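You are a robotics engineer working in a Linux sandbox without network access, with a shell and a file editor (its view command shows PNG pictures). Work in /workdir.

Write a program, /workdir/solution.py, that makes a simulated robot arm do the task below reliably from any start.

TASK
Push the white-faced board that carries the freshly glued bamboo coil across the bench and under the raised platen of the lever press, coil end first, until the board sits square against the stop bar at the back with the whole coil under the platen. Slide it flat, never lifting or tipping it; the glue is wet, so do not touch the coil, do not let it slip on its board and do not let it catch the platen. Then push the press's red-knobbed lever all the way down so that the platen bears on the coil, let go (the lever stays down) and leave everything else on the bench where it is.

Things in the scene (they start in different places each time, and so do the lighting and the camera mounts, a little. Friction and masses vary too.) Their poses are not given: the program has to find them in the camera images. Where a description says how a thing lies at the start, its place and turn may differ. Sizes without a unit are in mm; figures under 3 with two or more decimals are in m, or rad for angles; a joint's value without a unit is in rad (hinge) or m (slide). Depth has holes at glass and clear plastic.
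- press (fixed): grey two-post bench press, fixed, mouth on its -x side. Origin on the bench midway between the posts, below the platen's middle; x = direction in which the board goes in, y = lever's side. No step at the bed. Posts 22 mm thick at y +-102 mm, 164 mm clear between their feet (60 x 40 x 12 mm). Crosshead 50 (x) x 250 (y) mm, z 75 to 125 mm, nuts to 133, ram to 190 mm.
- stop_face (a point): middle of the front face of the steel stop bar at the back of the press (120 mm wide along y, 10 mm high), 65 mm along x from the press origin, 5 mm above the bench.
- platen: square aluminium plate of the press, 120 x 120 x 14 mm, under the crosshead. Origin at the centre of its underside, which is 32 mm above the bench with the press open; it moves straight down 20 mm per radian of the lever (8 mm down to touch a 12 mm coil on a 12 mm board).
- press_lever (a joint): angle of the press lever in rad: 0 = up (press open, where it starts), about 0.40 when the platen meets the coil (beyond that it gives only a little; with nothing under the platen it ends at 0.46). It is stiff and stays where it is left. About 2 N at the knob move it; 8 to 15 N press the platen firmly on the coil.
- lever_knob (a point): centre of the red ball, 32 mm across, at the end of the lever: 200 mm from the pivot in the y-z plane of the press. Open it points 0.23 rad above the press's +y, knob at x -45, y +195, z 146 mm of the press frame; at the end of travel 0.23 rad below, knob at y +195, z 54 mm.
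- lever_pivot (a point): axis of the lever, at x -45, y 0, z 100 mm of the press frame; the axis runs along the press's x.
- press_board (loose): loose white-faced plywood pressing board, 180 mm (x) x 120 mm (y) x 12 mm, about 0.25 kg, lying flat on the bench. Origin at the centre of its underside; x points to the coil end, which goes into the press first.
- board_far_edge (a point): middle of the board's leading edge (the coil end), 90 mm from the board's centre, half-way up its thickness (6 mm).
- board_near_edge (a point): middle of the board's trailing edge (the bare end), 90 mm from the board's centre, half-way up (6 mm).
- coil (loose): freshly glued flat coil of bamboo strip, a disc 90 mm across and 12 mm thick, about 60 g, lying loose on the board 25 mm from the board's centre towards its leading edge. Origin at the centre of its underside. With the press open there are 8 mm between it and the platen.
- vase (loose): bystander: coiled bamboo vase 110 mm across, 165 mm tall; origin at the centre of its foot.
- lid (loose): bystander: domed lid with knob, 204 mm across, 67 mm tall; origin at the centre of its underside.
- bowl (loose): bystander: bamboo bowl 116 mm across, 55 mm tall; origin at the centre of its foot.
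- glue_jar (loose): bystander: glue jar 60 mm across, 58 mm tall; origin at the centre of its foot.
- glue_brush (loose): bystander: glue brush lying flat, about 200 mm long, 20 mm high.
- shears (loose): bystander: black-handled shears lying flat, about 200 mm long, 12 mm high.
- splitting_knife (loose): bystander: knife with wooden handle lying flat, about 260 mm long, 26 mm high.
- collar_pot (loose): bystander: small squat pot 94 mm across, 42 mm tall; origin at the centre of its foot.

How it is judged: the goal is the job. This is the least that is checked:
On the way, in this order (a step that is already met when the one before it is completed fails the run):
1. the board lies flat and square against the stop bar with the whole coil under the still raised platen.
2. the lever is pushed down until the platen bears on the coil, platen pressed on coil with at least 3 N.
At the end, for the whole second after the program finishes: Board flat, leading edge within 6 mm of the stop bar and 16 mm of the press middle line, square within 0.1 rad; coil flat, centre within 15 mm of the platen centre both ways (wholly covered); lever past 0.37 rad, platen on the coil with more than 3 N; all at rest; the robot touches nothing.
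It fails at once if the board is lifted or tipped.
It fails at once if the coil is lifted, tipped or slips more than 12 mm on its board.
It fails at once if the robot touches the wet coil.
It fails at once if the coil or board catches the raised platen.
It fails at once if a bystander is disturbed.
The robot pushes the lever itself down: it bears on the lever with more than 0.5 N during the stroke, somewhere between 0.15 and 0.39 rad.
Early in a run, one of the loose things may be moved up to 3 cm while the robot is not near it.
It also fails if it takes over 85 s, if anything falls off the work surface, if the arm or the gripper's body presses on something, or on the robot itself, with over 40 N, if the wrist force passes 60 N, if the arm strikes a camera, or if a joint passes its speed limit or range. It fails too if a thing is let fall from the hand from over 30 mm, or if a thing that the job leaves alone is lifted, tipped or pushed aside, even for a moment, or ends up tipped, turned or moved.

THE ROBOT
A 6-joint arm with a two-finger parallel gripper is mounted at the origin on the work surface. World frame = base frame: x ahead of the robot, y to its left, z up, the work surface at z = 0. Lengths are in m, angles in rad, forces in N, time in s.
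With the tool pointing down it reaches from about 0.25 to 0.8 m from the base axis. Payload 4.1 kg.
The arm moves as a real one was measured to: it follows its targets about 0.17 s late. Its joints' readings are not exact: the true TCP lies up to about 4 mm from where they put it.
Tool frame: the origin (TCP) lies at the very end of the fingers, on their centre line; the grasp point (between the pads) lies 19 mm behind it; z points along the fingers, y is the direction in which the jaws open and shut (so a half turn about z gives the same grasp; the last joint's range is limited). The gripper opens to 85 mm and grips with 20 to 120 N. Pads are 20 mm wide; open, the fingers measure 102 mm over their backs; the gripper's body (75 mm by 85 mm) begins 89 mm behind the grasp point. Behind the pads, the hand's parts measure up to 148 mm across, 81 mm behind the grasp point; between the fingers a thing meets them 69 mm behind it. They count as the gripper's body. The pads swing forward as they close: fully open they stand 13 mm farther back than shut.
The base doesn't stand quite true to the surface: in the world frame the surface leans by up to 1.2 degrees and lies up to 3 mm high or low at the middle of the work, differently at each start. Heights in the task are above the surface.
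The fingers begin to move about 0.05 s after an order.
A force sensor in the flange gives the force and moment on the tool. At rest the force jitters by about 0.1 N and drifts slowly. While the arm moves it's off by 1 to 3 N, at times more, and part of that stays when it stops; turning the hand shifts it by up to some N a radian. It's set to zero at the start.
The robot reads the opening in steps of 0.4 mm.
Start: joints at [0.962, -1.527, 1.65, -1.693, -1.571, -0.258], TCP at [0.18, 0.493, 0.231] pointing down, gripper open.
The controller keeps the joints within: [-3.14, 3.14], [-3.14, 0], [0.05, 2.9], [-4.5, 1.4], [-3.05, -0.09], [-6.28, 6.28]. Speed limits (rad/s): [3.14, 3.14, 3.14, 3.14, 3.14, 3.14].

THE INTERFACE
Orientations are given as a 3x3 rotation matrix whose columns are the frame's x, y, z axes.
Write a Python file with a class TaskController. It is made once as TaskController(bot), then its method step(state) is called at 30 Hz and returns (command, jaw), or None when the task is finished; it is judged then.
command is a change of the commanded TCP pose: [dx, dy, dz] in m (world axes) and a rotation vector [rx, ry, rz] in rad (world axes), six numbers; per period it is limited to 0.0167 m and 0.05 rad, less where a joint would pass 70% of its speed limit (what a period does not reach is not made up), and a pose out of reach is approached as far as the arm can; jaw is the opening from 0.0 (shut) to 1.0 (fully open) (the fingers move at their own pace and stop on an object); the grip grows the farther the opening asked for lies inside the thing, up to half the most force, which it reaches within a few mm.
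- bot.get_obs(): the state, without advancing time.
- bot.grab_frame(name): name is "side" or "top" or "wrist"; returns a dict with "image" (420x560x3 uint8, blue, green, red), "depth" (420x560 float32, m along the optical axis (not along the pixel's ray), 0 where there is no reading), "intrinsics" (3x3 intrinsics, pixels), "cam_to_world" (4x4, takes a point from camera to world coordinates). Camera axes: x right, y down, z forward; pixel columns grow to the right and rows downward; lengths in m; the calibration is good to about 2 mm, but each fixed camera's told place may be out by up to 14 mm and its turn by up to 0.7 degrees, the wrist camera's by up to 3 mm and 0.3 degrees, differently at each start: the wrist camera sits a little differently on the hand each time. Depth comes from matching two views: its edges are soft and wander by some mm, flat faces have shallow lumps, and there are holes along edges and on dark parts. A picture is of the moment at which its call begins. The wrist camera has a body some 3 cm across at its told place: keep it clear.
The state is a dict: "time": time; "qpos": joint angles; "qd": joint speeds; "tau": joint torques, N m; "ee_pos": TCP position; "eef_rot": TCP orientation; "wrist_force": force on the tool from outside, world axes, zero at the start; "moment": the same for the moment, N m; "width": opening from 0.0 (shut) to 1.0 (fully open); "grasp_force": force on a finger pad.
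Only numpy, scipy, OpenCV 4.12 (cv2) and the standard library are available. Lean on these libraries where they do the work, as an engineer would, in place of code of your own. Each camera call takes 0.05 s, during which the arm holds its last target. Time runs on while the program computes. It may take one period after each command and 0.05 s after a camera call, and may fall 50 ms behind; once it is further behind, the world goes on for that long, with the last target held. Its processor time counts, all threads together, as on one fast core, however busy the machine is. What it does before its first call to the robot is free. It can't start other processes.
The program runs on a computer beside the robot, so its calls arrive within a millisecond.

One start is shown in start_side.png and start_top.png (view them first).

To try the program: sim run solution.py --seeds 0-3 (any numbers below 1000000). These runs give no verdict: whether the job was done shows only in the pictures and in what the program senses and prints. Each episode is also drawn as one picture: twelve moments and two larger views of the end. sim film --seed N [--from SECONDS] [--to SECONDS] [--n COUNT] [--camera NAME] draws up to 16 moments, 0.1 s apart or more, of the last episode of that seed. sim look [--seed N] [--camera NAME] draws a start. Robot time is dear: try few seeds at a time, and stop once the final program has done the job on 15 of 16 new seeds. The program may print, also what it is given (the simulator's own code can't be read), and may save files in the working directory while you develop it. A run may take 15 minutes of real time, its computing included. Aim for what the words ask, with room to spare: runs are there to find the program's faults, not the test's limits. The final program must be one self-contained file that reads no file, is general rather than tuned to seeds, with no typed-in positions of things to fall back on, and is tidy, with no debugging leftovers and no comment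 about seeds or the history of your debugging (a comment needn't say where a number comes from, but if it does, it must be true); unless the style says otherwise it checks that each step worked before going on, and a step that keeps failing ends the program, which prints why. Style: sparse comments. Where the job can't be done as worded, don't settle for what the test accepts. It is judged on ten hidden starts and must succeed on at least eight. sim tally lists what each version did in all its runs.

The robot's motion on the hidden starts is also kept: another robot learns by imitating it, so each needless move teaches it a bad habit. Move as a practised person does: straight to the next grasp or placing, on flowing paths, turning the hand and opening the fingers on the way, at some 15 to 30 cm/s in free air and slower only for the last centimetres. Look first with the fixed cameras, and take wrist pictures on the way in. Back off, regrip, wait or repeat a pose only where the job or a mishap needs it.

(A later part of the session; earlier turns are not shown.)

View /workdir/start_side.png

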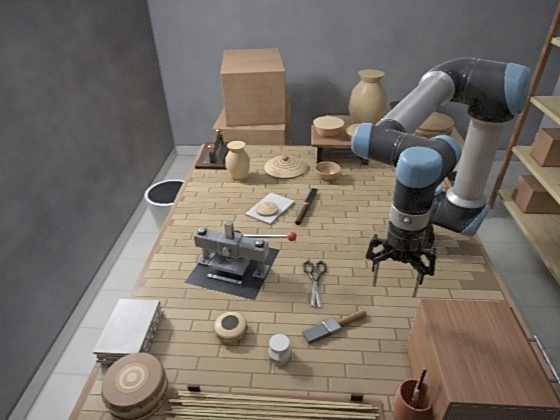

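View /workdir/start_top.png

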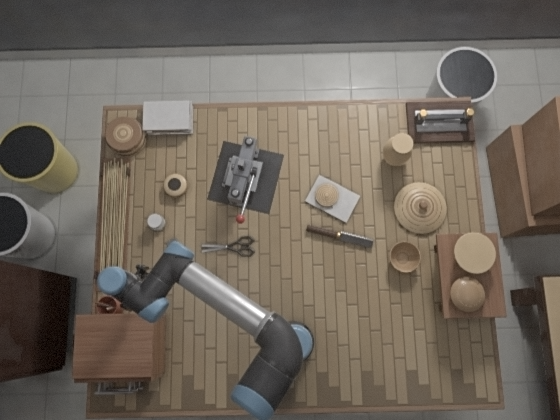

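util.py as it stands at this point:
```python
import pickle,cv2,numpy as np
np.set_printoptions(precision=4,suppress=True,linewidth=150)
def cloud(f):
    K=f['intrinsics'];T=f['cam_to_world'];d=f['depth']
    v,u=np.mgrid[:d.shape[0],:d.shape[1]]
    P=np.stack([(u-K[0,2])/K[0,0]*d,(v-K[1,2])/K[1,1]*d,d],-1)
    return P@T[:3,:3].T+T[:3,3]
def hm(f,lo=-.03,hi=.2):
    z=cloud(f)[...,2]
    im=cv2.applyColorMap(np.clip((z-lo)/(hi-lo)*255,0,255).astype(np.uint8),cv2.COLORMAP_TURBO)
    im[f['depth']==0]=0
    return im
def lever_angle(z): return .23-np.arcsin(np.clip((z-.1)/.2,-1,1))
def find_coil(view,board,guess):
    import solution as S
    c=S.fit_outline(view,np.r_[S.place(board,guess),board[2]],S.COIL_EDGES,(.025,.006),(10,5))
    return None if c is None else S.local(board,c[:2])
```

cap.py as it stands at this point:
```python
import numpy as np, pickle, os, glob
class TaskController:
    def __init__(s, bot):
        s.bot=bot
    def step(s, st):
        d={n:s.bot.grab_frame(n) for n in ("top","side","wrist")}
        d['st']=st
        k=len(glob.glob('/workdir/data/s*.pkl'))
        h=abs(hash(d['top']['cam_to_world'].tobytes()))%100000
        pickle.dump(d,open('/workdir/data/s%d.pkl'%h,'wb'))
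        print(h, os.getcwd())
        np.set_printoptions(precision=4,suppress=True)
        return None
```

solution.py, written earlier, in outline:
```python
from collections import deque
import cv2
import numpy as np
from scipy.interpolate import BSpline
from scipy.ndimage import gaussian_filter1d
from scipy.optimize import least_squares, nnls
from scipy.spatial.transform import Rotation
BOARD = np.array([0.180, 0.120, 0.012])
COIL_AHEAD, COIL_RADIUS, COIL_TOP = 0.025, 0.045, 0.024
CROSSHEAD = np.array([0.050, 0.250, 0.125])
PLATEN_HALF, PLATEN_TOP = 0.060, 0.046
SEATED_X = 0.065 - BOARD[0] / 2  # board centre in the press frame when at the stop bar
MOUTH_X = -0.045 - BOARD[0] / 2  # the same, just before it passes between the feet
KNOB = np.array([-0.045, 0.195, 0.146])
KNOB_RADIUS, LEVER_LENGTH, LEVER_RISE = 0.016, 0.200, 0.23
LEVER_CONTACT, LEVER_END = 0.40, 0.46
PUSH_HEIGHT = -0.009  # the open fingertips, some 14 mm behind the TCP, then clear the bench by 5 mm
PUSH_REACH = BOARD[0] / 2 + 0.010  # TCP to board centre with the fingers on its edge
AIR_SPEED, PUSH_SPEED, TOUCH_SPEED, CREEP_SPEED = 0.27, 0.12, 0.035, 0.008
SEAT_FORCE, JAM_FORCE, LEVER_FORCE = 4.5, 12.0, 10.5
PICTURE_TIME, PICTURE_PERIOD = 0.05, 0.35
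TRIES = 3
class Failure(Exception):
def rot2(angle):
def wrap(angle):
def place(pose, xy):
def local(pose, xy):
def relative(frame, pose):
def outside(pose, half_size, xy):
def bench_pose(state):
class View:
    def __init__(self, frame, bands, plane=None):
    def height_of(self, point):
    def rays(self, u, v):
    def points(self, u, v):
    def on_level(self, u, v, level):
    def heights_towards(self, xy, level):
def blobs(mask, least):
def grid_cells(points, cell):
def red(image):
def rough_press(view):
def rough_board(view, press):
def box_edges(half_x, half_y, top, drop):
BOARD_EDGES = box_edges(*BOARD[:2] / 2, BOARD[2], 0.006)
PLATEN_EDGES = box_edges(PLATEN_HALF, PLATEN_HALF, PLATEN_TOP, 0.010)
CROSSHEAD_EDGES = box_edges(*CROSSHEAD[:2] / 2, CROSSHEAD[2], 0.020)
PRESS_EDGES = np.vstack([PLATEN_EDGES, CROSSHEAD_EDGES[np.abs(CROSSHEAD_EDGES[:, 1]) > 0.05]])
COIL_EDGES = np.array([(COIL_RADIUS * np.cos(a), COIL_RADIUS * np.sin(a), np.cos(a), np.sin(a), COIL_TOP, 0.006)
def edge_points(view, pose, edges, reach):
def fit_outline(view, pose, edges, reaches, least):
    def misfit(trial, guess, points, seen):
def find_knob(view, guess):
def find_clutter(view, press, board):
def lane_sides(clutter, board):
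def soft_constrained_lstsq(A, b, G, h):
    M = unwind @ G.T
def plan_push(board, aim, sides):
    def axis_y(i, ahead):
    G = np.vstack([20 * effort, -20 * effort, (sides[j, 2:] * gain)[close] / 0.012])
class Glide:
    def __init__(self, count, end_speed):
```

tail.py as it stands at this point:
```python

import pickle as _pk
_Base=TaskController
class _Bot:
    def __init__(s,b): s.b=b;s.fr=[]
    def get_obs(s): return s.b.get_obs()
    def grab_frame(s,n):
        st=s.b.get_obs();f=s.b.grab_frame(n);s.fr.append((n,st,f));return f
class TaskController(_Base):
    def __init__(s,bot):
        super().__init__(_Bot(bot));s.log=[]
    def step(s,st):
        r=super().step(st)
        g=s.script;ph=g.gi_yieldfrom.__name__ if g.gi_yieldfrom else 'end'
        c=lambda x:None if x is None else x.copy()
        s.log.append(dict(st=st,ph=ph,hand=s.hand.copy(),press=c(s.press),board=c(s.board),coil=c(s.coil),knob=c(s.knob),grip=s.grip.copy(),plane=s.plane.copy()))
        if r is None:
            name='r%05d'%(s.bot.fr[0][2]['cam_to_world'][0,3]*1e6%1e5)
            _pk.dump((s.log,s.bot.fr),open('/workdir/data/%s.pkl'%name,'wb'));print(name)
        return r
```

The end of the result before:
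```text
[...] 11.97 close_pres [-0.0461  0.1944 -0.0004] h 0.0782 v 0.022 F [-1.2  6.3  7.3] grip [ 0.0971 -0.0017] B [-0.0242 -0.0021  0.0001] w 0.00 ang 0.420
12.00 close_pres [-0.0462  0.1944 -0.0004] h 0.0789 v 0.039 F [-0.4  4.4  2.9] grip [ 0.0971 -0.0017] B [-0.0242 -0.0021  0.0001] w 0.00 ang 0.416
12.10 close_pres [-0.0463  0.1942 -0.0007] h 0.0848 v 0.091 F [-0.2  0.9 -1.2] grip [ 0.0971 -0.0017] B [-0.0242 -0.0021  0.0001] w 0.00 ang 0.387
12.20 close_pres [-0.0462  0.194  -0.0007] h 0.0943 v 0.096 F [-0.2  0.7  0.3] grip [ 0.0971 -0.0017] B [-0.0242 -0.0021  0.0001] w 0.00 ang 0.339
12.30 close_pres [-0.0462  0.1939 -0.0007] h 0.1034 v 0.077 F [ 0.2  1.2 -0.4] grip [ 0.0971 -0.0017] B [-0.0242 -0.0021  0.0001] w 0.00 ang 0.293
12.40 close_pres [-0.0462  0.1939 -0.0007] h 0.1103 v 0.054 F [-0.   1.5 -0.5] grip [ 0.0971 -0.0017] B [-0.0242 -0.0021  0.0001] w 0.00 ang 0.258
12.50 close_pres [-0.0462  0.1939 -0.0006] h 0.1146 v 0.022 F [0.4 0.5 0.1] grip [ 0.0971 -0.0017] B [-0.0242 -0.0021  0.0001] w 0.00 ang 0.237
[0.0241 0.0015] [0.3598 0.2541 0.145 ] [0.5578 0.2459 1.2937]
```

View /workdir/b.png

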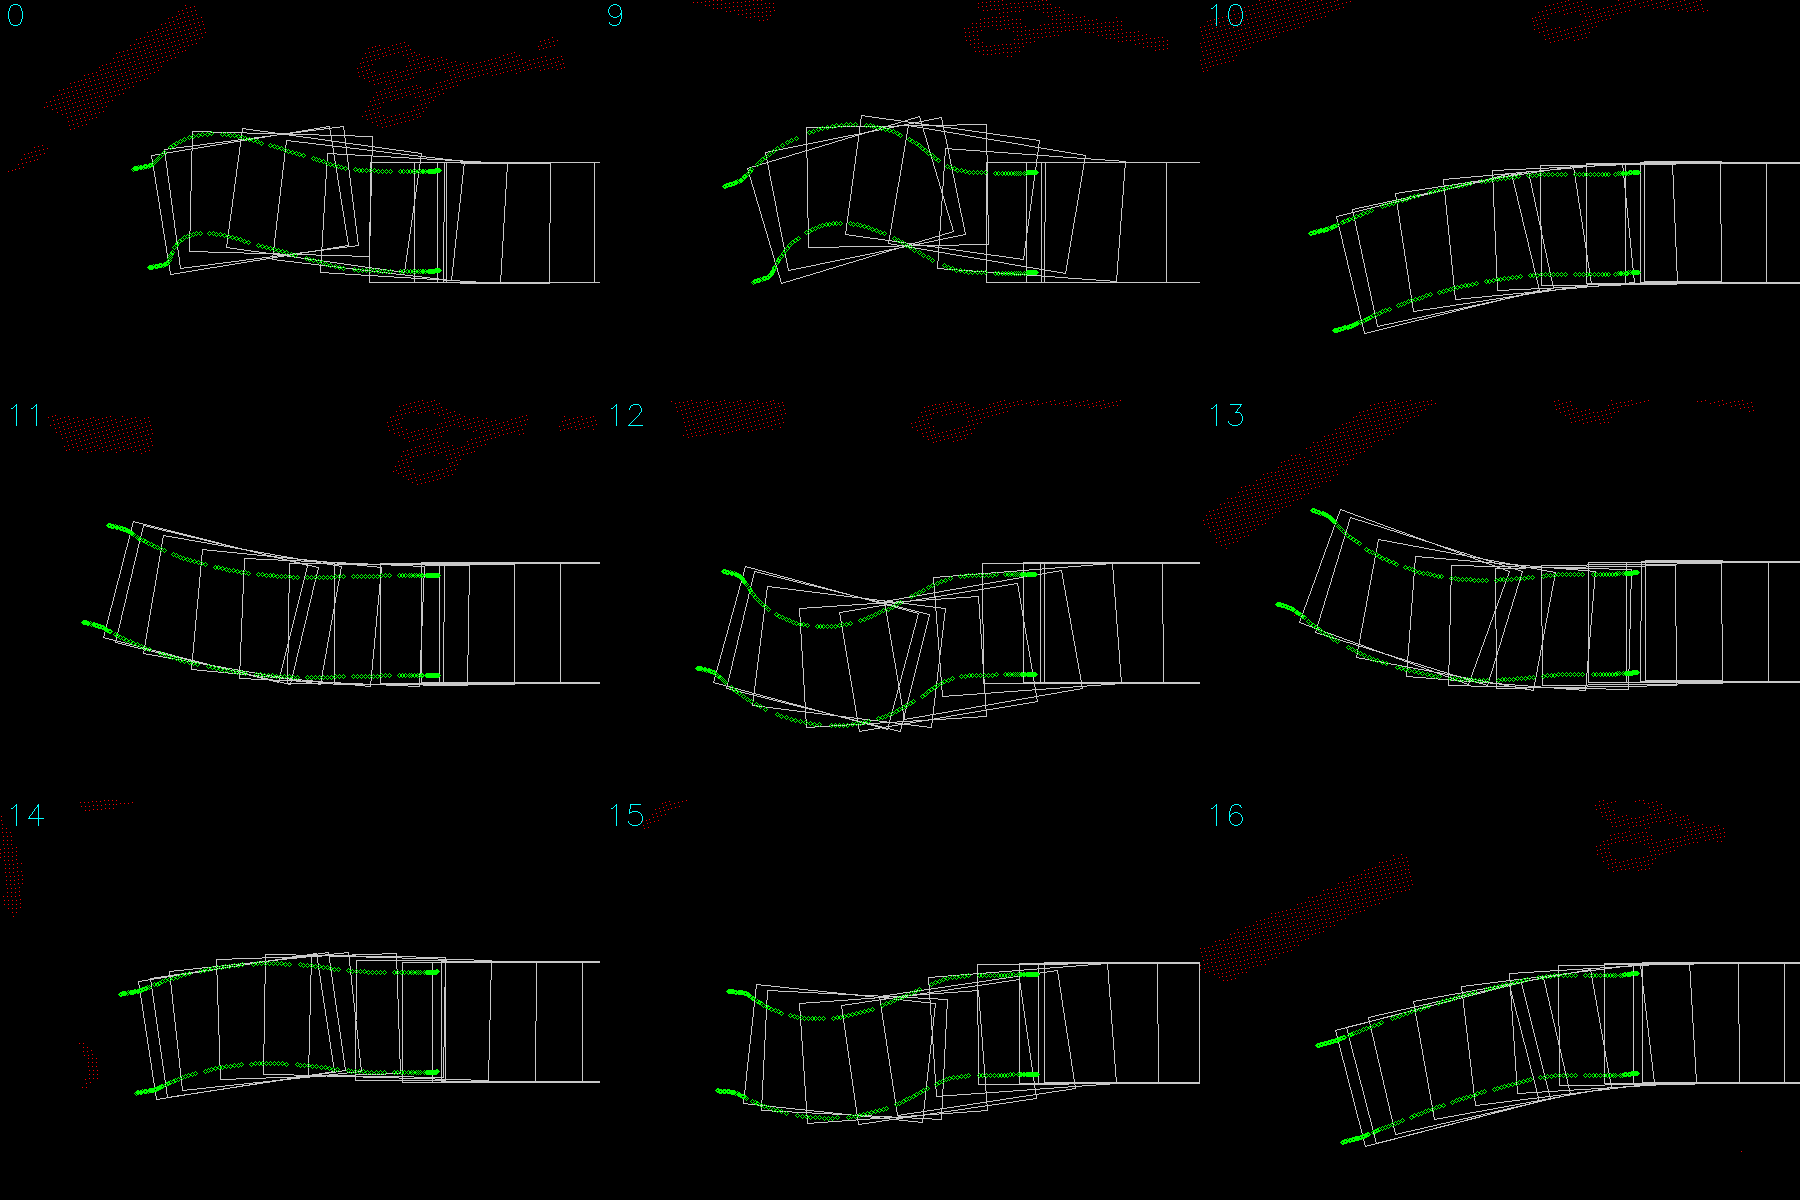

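```bash
cd /workdir; cat > t7.py <<'E'
from util import *
from solution import *
rows=[]
for name in('r08712','r61866'):
    log,fr=pickle.load(open('data/%s.pkl'%name,'rb'));push=[a for a in log if a['ph']=='seat_board'][0]
    press,b0=push['press'],push['board'];ims=[]
    for n,st,f in fr:
        if n=='top':ims.append(f['image'])
        if n=='wrist' and st['time']<push['st']['time']:
            v=View(f,(.02,.01,.004,.002));b=fit_outline(v,b0,BOARD_EDGES,(.06,.03,.008),(20,28))
            if b is None: continue
            c=find_clutter(v,press,b);im=f['image'].copy()
            q=(np.c_[c,c@v.plane[:2]+v.plane[2]+.005]-v.eye)@np.linalg.inv(v.to_ray).T
            for p in q[:,:2]/q[:,2:]: cv2.circle(im,(int(p[0]),int(p[1])),1,(0,0,255))
            l=local(press,c);print(name,st['time'],b,l[(abs(l[:,1])<.09)&(l[:,0]>-.5)].round(3).tolist()[:8])
            ims.append(im)
    ims=ims[:1]+ims[-4:]
    while len(ims)<5: ims.append(ims[0]*0)
    rows.append(np.hstack(ims))
cv2.imwrite('a.png',cv2.resize(np.vstack(rows),None,fx=.75,fy=.75,interpolation=cv2.INTER_AREA))
E
python3 t7.py
```

View /workdir/a.png

```text
r08712 2.8 [ 0.5387 -0.1278  1.0002] [[-0.466, 0.008]]
r08712 3.1833 [ 0.5391 -0.128   1.0043] []
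r08712 3.5667 [ 0.5385 -0.1285  0.9993] []
r61866 2.4333 [ 0.6296 -0.1904  1.6424] []
r61866 2.8167 [ 0.6305 -0.1899  1.6482] []
r61866 3.2 [ 0.6306 -0.1896  1.6474] [[-0.481, -0.022], [-0.477, -0.021], [-0.477, -0.025], [-0.473, -0.025], [-0.476, -0.029], [-0.472, -0.029], [-0.468, -0.029], [-0.476, -0.033]]
r61866 3.6167 [ 0.6309 -0.1899  1.6462] []
r61866 4.0 [ 0.6304 -0.1892  1.652 ] []
```

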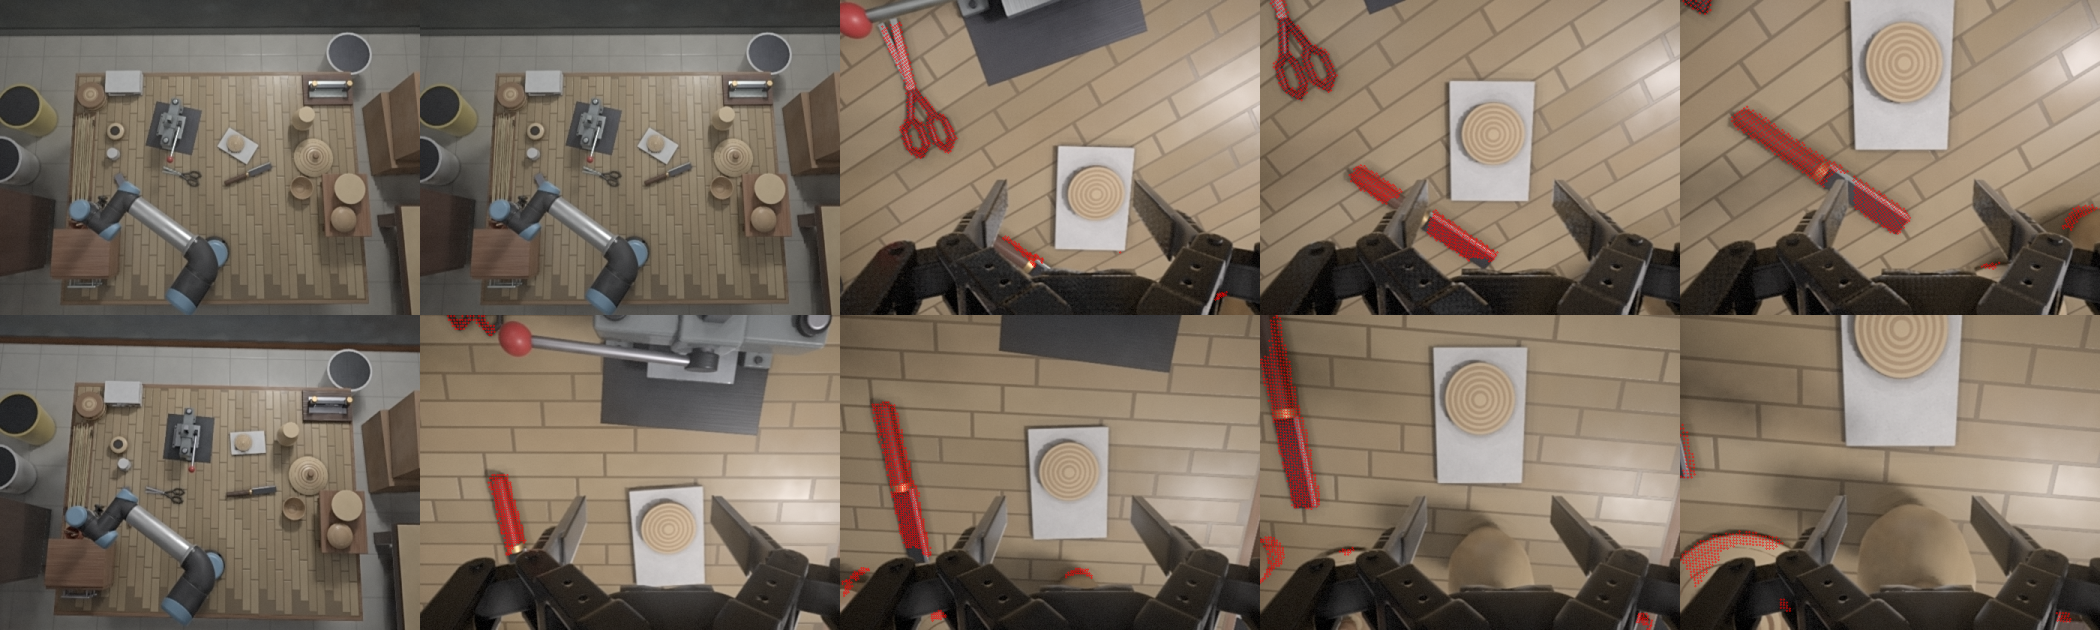

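```bash
cd /workdir; cat > t8.py <<'E'
from util import *
from solution import *
log,fr=pickle.load(open('data/r61866.pkl','rb'));push=[a for a in log if a['ph']=='seat_board'][0]
b0=push['board']
im=np.zeros((900,1000,3),np.uint8);px=lambda x,z:(int(800+x*3000),int(850-z*3000))
cols=[(255,0,0),(0,255,0),(0,0,255),(0,255,255),(255,0,255),(255,255,0),(255,255,255)]*3
for k,(n,st,f) in enumerate(fr):
    if 2.6<st['time']<5.5 or n=='top':
        v=View(f,(.02,.01,.004,.002));P=cloud(f)[f['depth']>0];h=P@v.up-v.plane[2];l=local(b0,P[:,:2])
        T=(P-st['ee_pos'])@st['eef_rot']
        m=(abs(l[:,1]+.02)<.015)&(l[:,0]<.06)&(l[:,0]>-.27)&(h<.3)&(h>.003)
        for a,b in zip(l[m,0],h[m]): cv2.circle(im,px(a,b),0 if n=='wrist' else 2,cols[k])
for a in log:
    if a['ph']=='approach_board':
        p=a['st']['ee_pos'];l=local(b0,p[:2]);h=p[2]-a['plane']@[*p[:2],1]
        cv2.circle(im,px(l[0],h),2,(255,255,255));cv2.circle(im,px(l[0]-.0425,h+.108),2,(0,128,255))
cv2.imwrite('a.png',im)
E
python3 t8.py; sim film --seed 14 --from 3.3 --to 4.8 --n 6 --camera side
```

View /workdir/a.png

```text
picture: /workdir/pics/part_0_14.png
```

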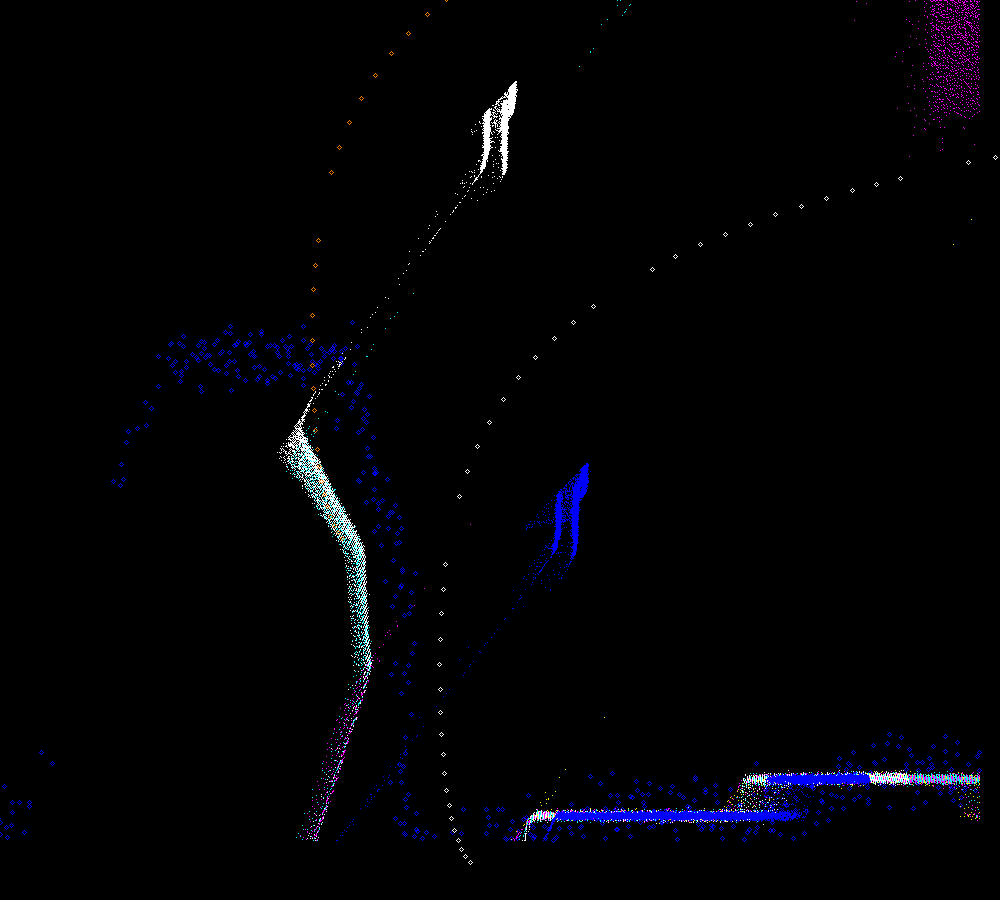

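```bash
cd /workdir; cat > cap.py <<'E'
import pickle
class TaskController:
    def __init__(s, bot): s.bot=bot
    def step(s, st):
        d={n:s.bot.grab_frame(n) for n in ("top","side")}
        name='c%05d'%(d['top']['cam_to_world'][0,3]*1e6%1e5)
        pickle.dump(d,open('/workdir/data/%s.pkl'%name,'wb'));print(name)
E
sim run cap.py --seeds 100-139 > c1.txt; cat > t9.py <<'E'
from util import *
from solution import *
import re
tiles=[]
for seed,name in re.findall(r'seed (\d+): .*?(c\d{5})',open('c1.txt').read(),re.S):
    d=pickle.load(open('data/%s.pkl'%name,'rb'));r=[]
    for n in('side','top'):
        v=View(d[n],(0.02, 0.012, 0.006, 0.006));p=rough_press(v);b=None if p is None else rough_board(v,p);r.append((p is not None,b is not None))
    if b is None: print(seed,r,'FAIL');continue
    m=cv2.erode(((v.height>.05)&(v.height<.2)).astype(np.uint8),np.ones((3,3)));w,u=np.nonzero(m);l=local(b,v.points(u,w)[:,:2]);l=l[(l[:,0]<0)&(abs(l[:,1])<.1)]
    print(seed,r,p.round(2),relative(p,b).round(3),'tall gap %.3f'%(-.09-l[:,0].max() if len(l) else 9))
    g=np.stack(np.meshgrid(np.arange(-.62,.12,.002),np.arange(.25,-.2,-.002)),-1);xy=place(p,g)
    q=(np.concatenate([xy,(xy@v.plane[:2]+v.plane[2]+.01)[...,None]],-1)-v.eye)@np.linalg.inv(v.to_ray).T
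    tiles.append(cv2.putText(cv2.remap(v.image,(q[...,:2]/q[...,2:]).astype(np.float32),None,cv2.INTER_CUBIC),seed,(3,20),0,.7,(0,0,255),2))
while len(tiles)%5:tiles.append(tiles[0]*0)
cv2.imwrite('a.png',np.vstack([np.hstack(tiles[i:i+5]) for i in range(0,len(tiles),5)]))
E
python3 t9.py
```

View /workdir/a.png

```text
100 [(True, True), (True, True)] [0.58 0.28 1.3 ] [-0.296  0.006  0.283] tall gap 0.374
101 [(True, True), (True, True)] [0.56 0.26 1.42] [-0.343  0.022 -0.083] tall gap 0.389
102 [(True, True), (True, True)] [0.59 0.27 1.36] [-0.311 -0.006  0.056] tall gap 0.394
103 [(True, True), (True, True)] [0.56 0.37 1.48] [-0.301 -0.036  0.12 ] tall gap 0.309
104 [(True, True), (True, True)] [0.62 0.22 1.34] [-0.339  0.022 -0.07 ] tall gap 0.305
105 [(True, True), (True, True)] [0.68 0.28 1.38] [-0.332 -0.028  0.054] tall gap 0.217
106 [(True, True), (True, True)] [0.62 0.29 1.38] [-0.291 -0.032 -0.193] tall gap 0.427
107 [(True, True), (True, True)] [0.6  0.32 1.46] [-0.332 -0.034  0.346] tall gap 0.282
108 [(True, True), (True, True)] [0.56 0.32 1.38] [-0.348 -0.032  0.237] tall gap 0.299
109 [(True, True), (True, True)] [0.53 0.25 1.34] [-0.321 -0.03   0.04 ] tall gap 0.410
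110 [(True, True), (True, True)] [0.58 0.28 1.4 ] [-0.343  0.02   0.151] tall gap 0.220
111 [(True, True), (True, True)] [0.57 0.24 1.42] [-0.306 -0.034  0.346] tall gap 0.220
112 [(True, True), (True, True)] [0.61 0.26 1.28] [-0.355 -0.012 -0.14 ] tall gap 0.364
113 [(True, True), (True, True)] [0.62 0.3  1.42] [-0.33   0.029 -0.254] tall gap 0.438
114 [(True, True), (True, True)] [0.6  0.13 1.44] [-0.32   0.001  0.034] tall gap 0.074
115 [(True, True), (True, True)] [0.56 0.23 1.48] [-0.363 -0.032 -0.048] tall gap 0.117
116 [(True, True), (True, True)] [0.65 0.22 1.52] [-0.328  0.005  0.019] tall gap 0.165
117 [(True, True), (True, True)] [0.57 0.33 1.36] [-0.323 -0.018 -0.069] tall gap 0.391
118 [(True, True), (True, True)] [0.57 0.39 1.32] [-0.323 -0.039  0.322] tall gap 0.361
119 [(True, True), (True, True)] [0.58 0.37 1.32] [-0.309 -0.037 -0.337] tall gap 0.528
120 [(True, True), (True, True)] [0.64 0.15 1.44] [-0.323  0.001 -0.072] tall gap 0.092
121 [(True, True), (True, True)] [0.6  0.27 1.42] [-0.32   0.019 -0.076] tall gap 0.389
122 [(True, True), (True, True)] [0.57 0.24 1.32] [-0.307 -0.003 -0.273] tall gap 0.404
123 [(True, True), (True, True)] [0.64 0.25 1.34] [-0.349  0.022 -0.15 ] tall gap 0.364
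124 [(True, True), (True, True)] [0.68 0.15 1.46] [-0.316  0.029  0.073] tall gap 0.133
125 [(True, True), (True, True)] [0.59 0.23 1.32] [-0.355  0.01   0.282] tall gap 0.177
126 [(True, True), (True, True)] [0.52 0.33 1.52] [-0.354 -0.032  0.322] tall gap 0.246
127 [(True, True), (True, True)] [0.61 0.25 1.5 ] [-0.34   0.001  0.219] tall gap 0.210
128 [(True, True), (True, True)] [0.61 0.29 1.38] [-0.355  0.005  0.286] tall gap 0.240
129 [(True, True), (True, True)] [0.59 0.15 1.54] [-0.308  0.023 -0.124] tall gap 0.135
130 [(True, True), (True, True)] [0.55 0.28 1.4 ] [-0.309 -0.003 -0.002] tall gap 0.401
131 [(True, True), (True, True)] [0.63 0.27 1.3 ] [-0.355  0.023  0.083] tall gap 0.320
132 [(True, True), (True, True)] [0.65 0.18 1.5 ] [-0.306  0.001  0.314] tall gap 0.117
133 [(True, True), (True, True)] [0.64 0.28 1.42] [-0.322 -0.023  0.215] tall gap 0.229
134 [(True, True), (True, True)] [0.63 0.22 1.44] [-0.347  0.015  0.071] tall gap 0.188
135 [(True, True), (True, True)] [0.58 0.29 1.52] [-0.35  -0.028  0.034] tall gap 0.197
136 [(True, True), (True, True)] [0.66 0.24 1.36] [-0.301 -0.008 -0.179] tall gap 0.401
137 [(True, True), (True, True)] [0.62 0.26 1.44] [-0.334 -0.002 -0.125] tall gap 0.345
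138 [(True, True), (True, True)] [0.6  0.25 1.52] [-0.306  0.003 -0.227] tall gap 0.361
139 [(True, True), (True, True)] [0.57 0.21 1.3 ] [-0.299 -0.032 -0.188] tall gap 0.386
```

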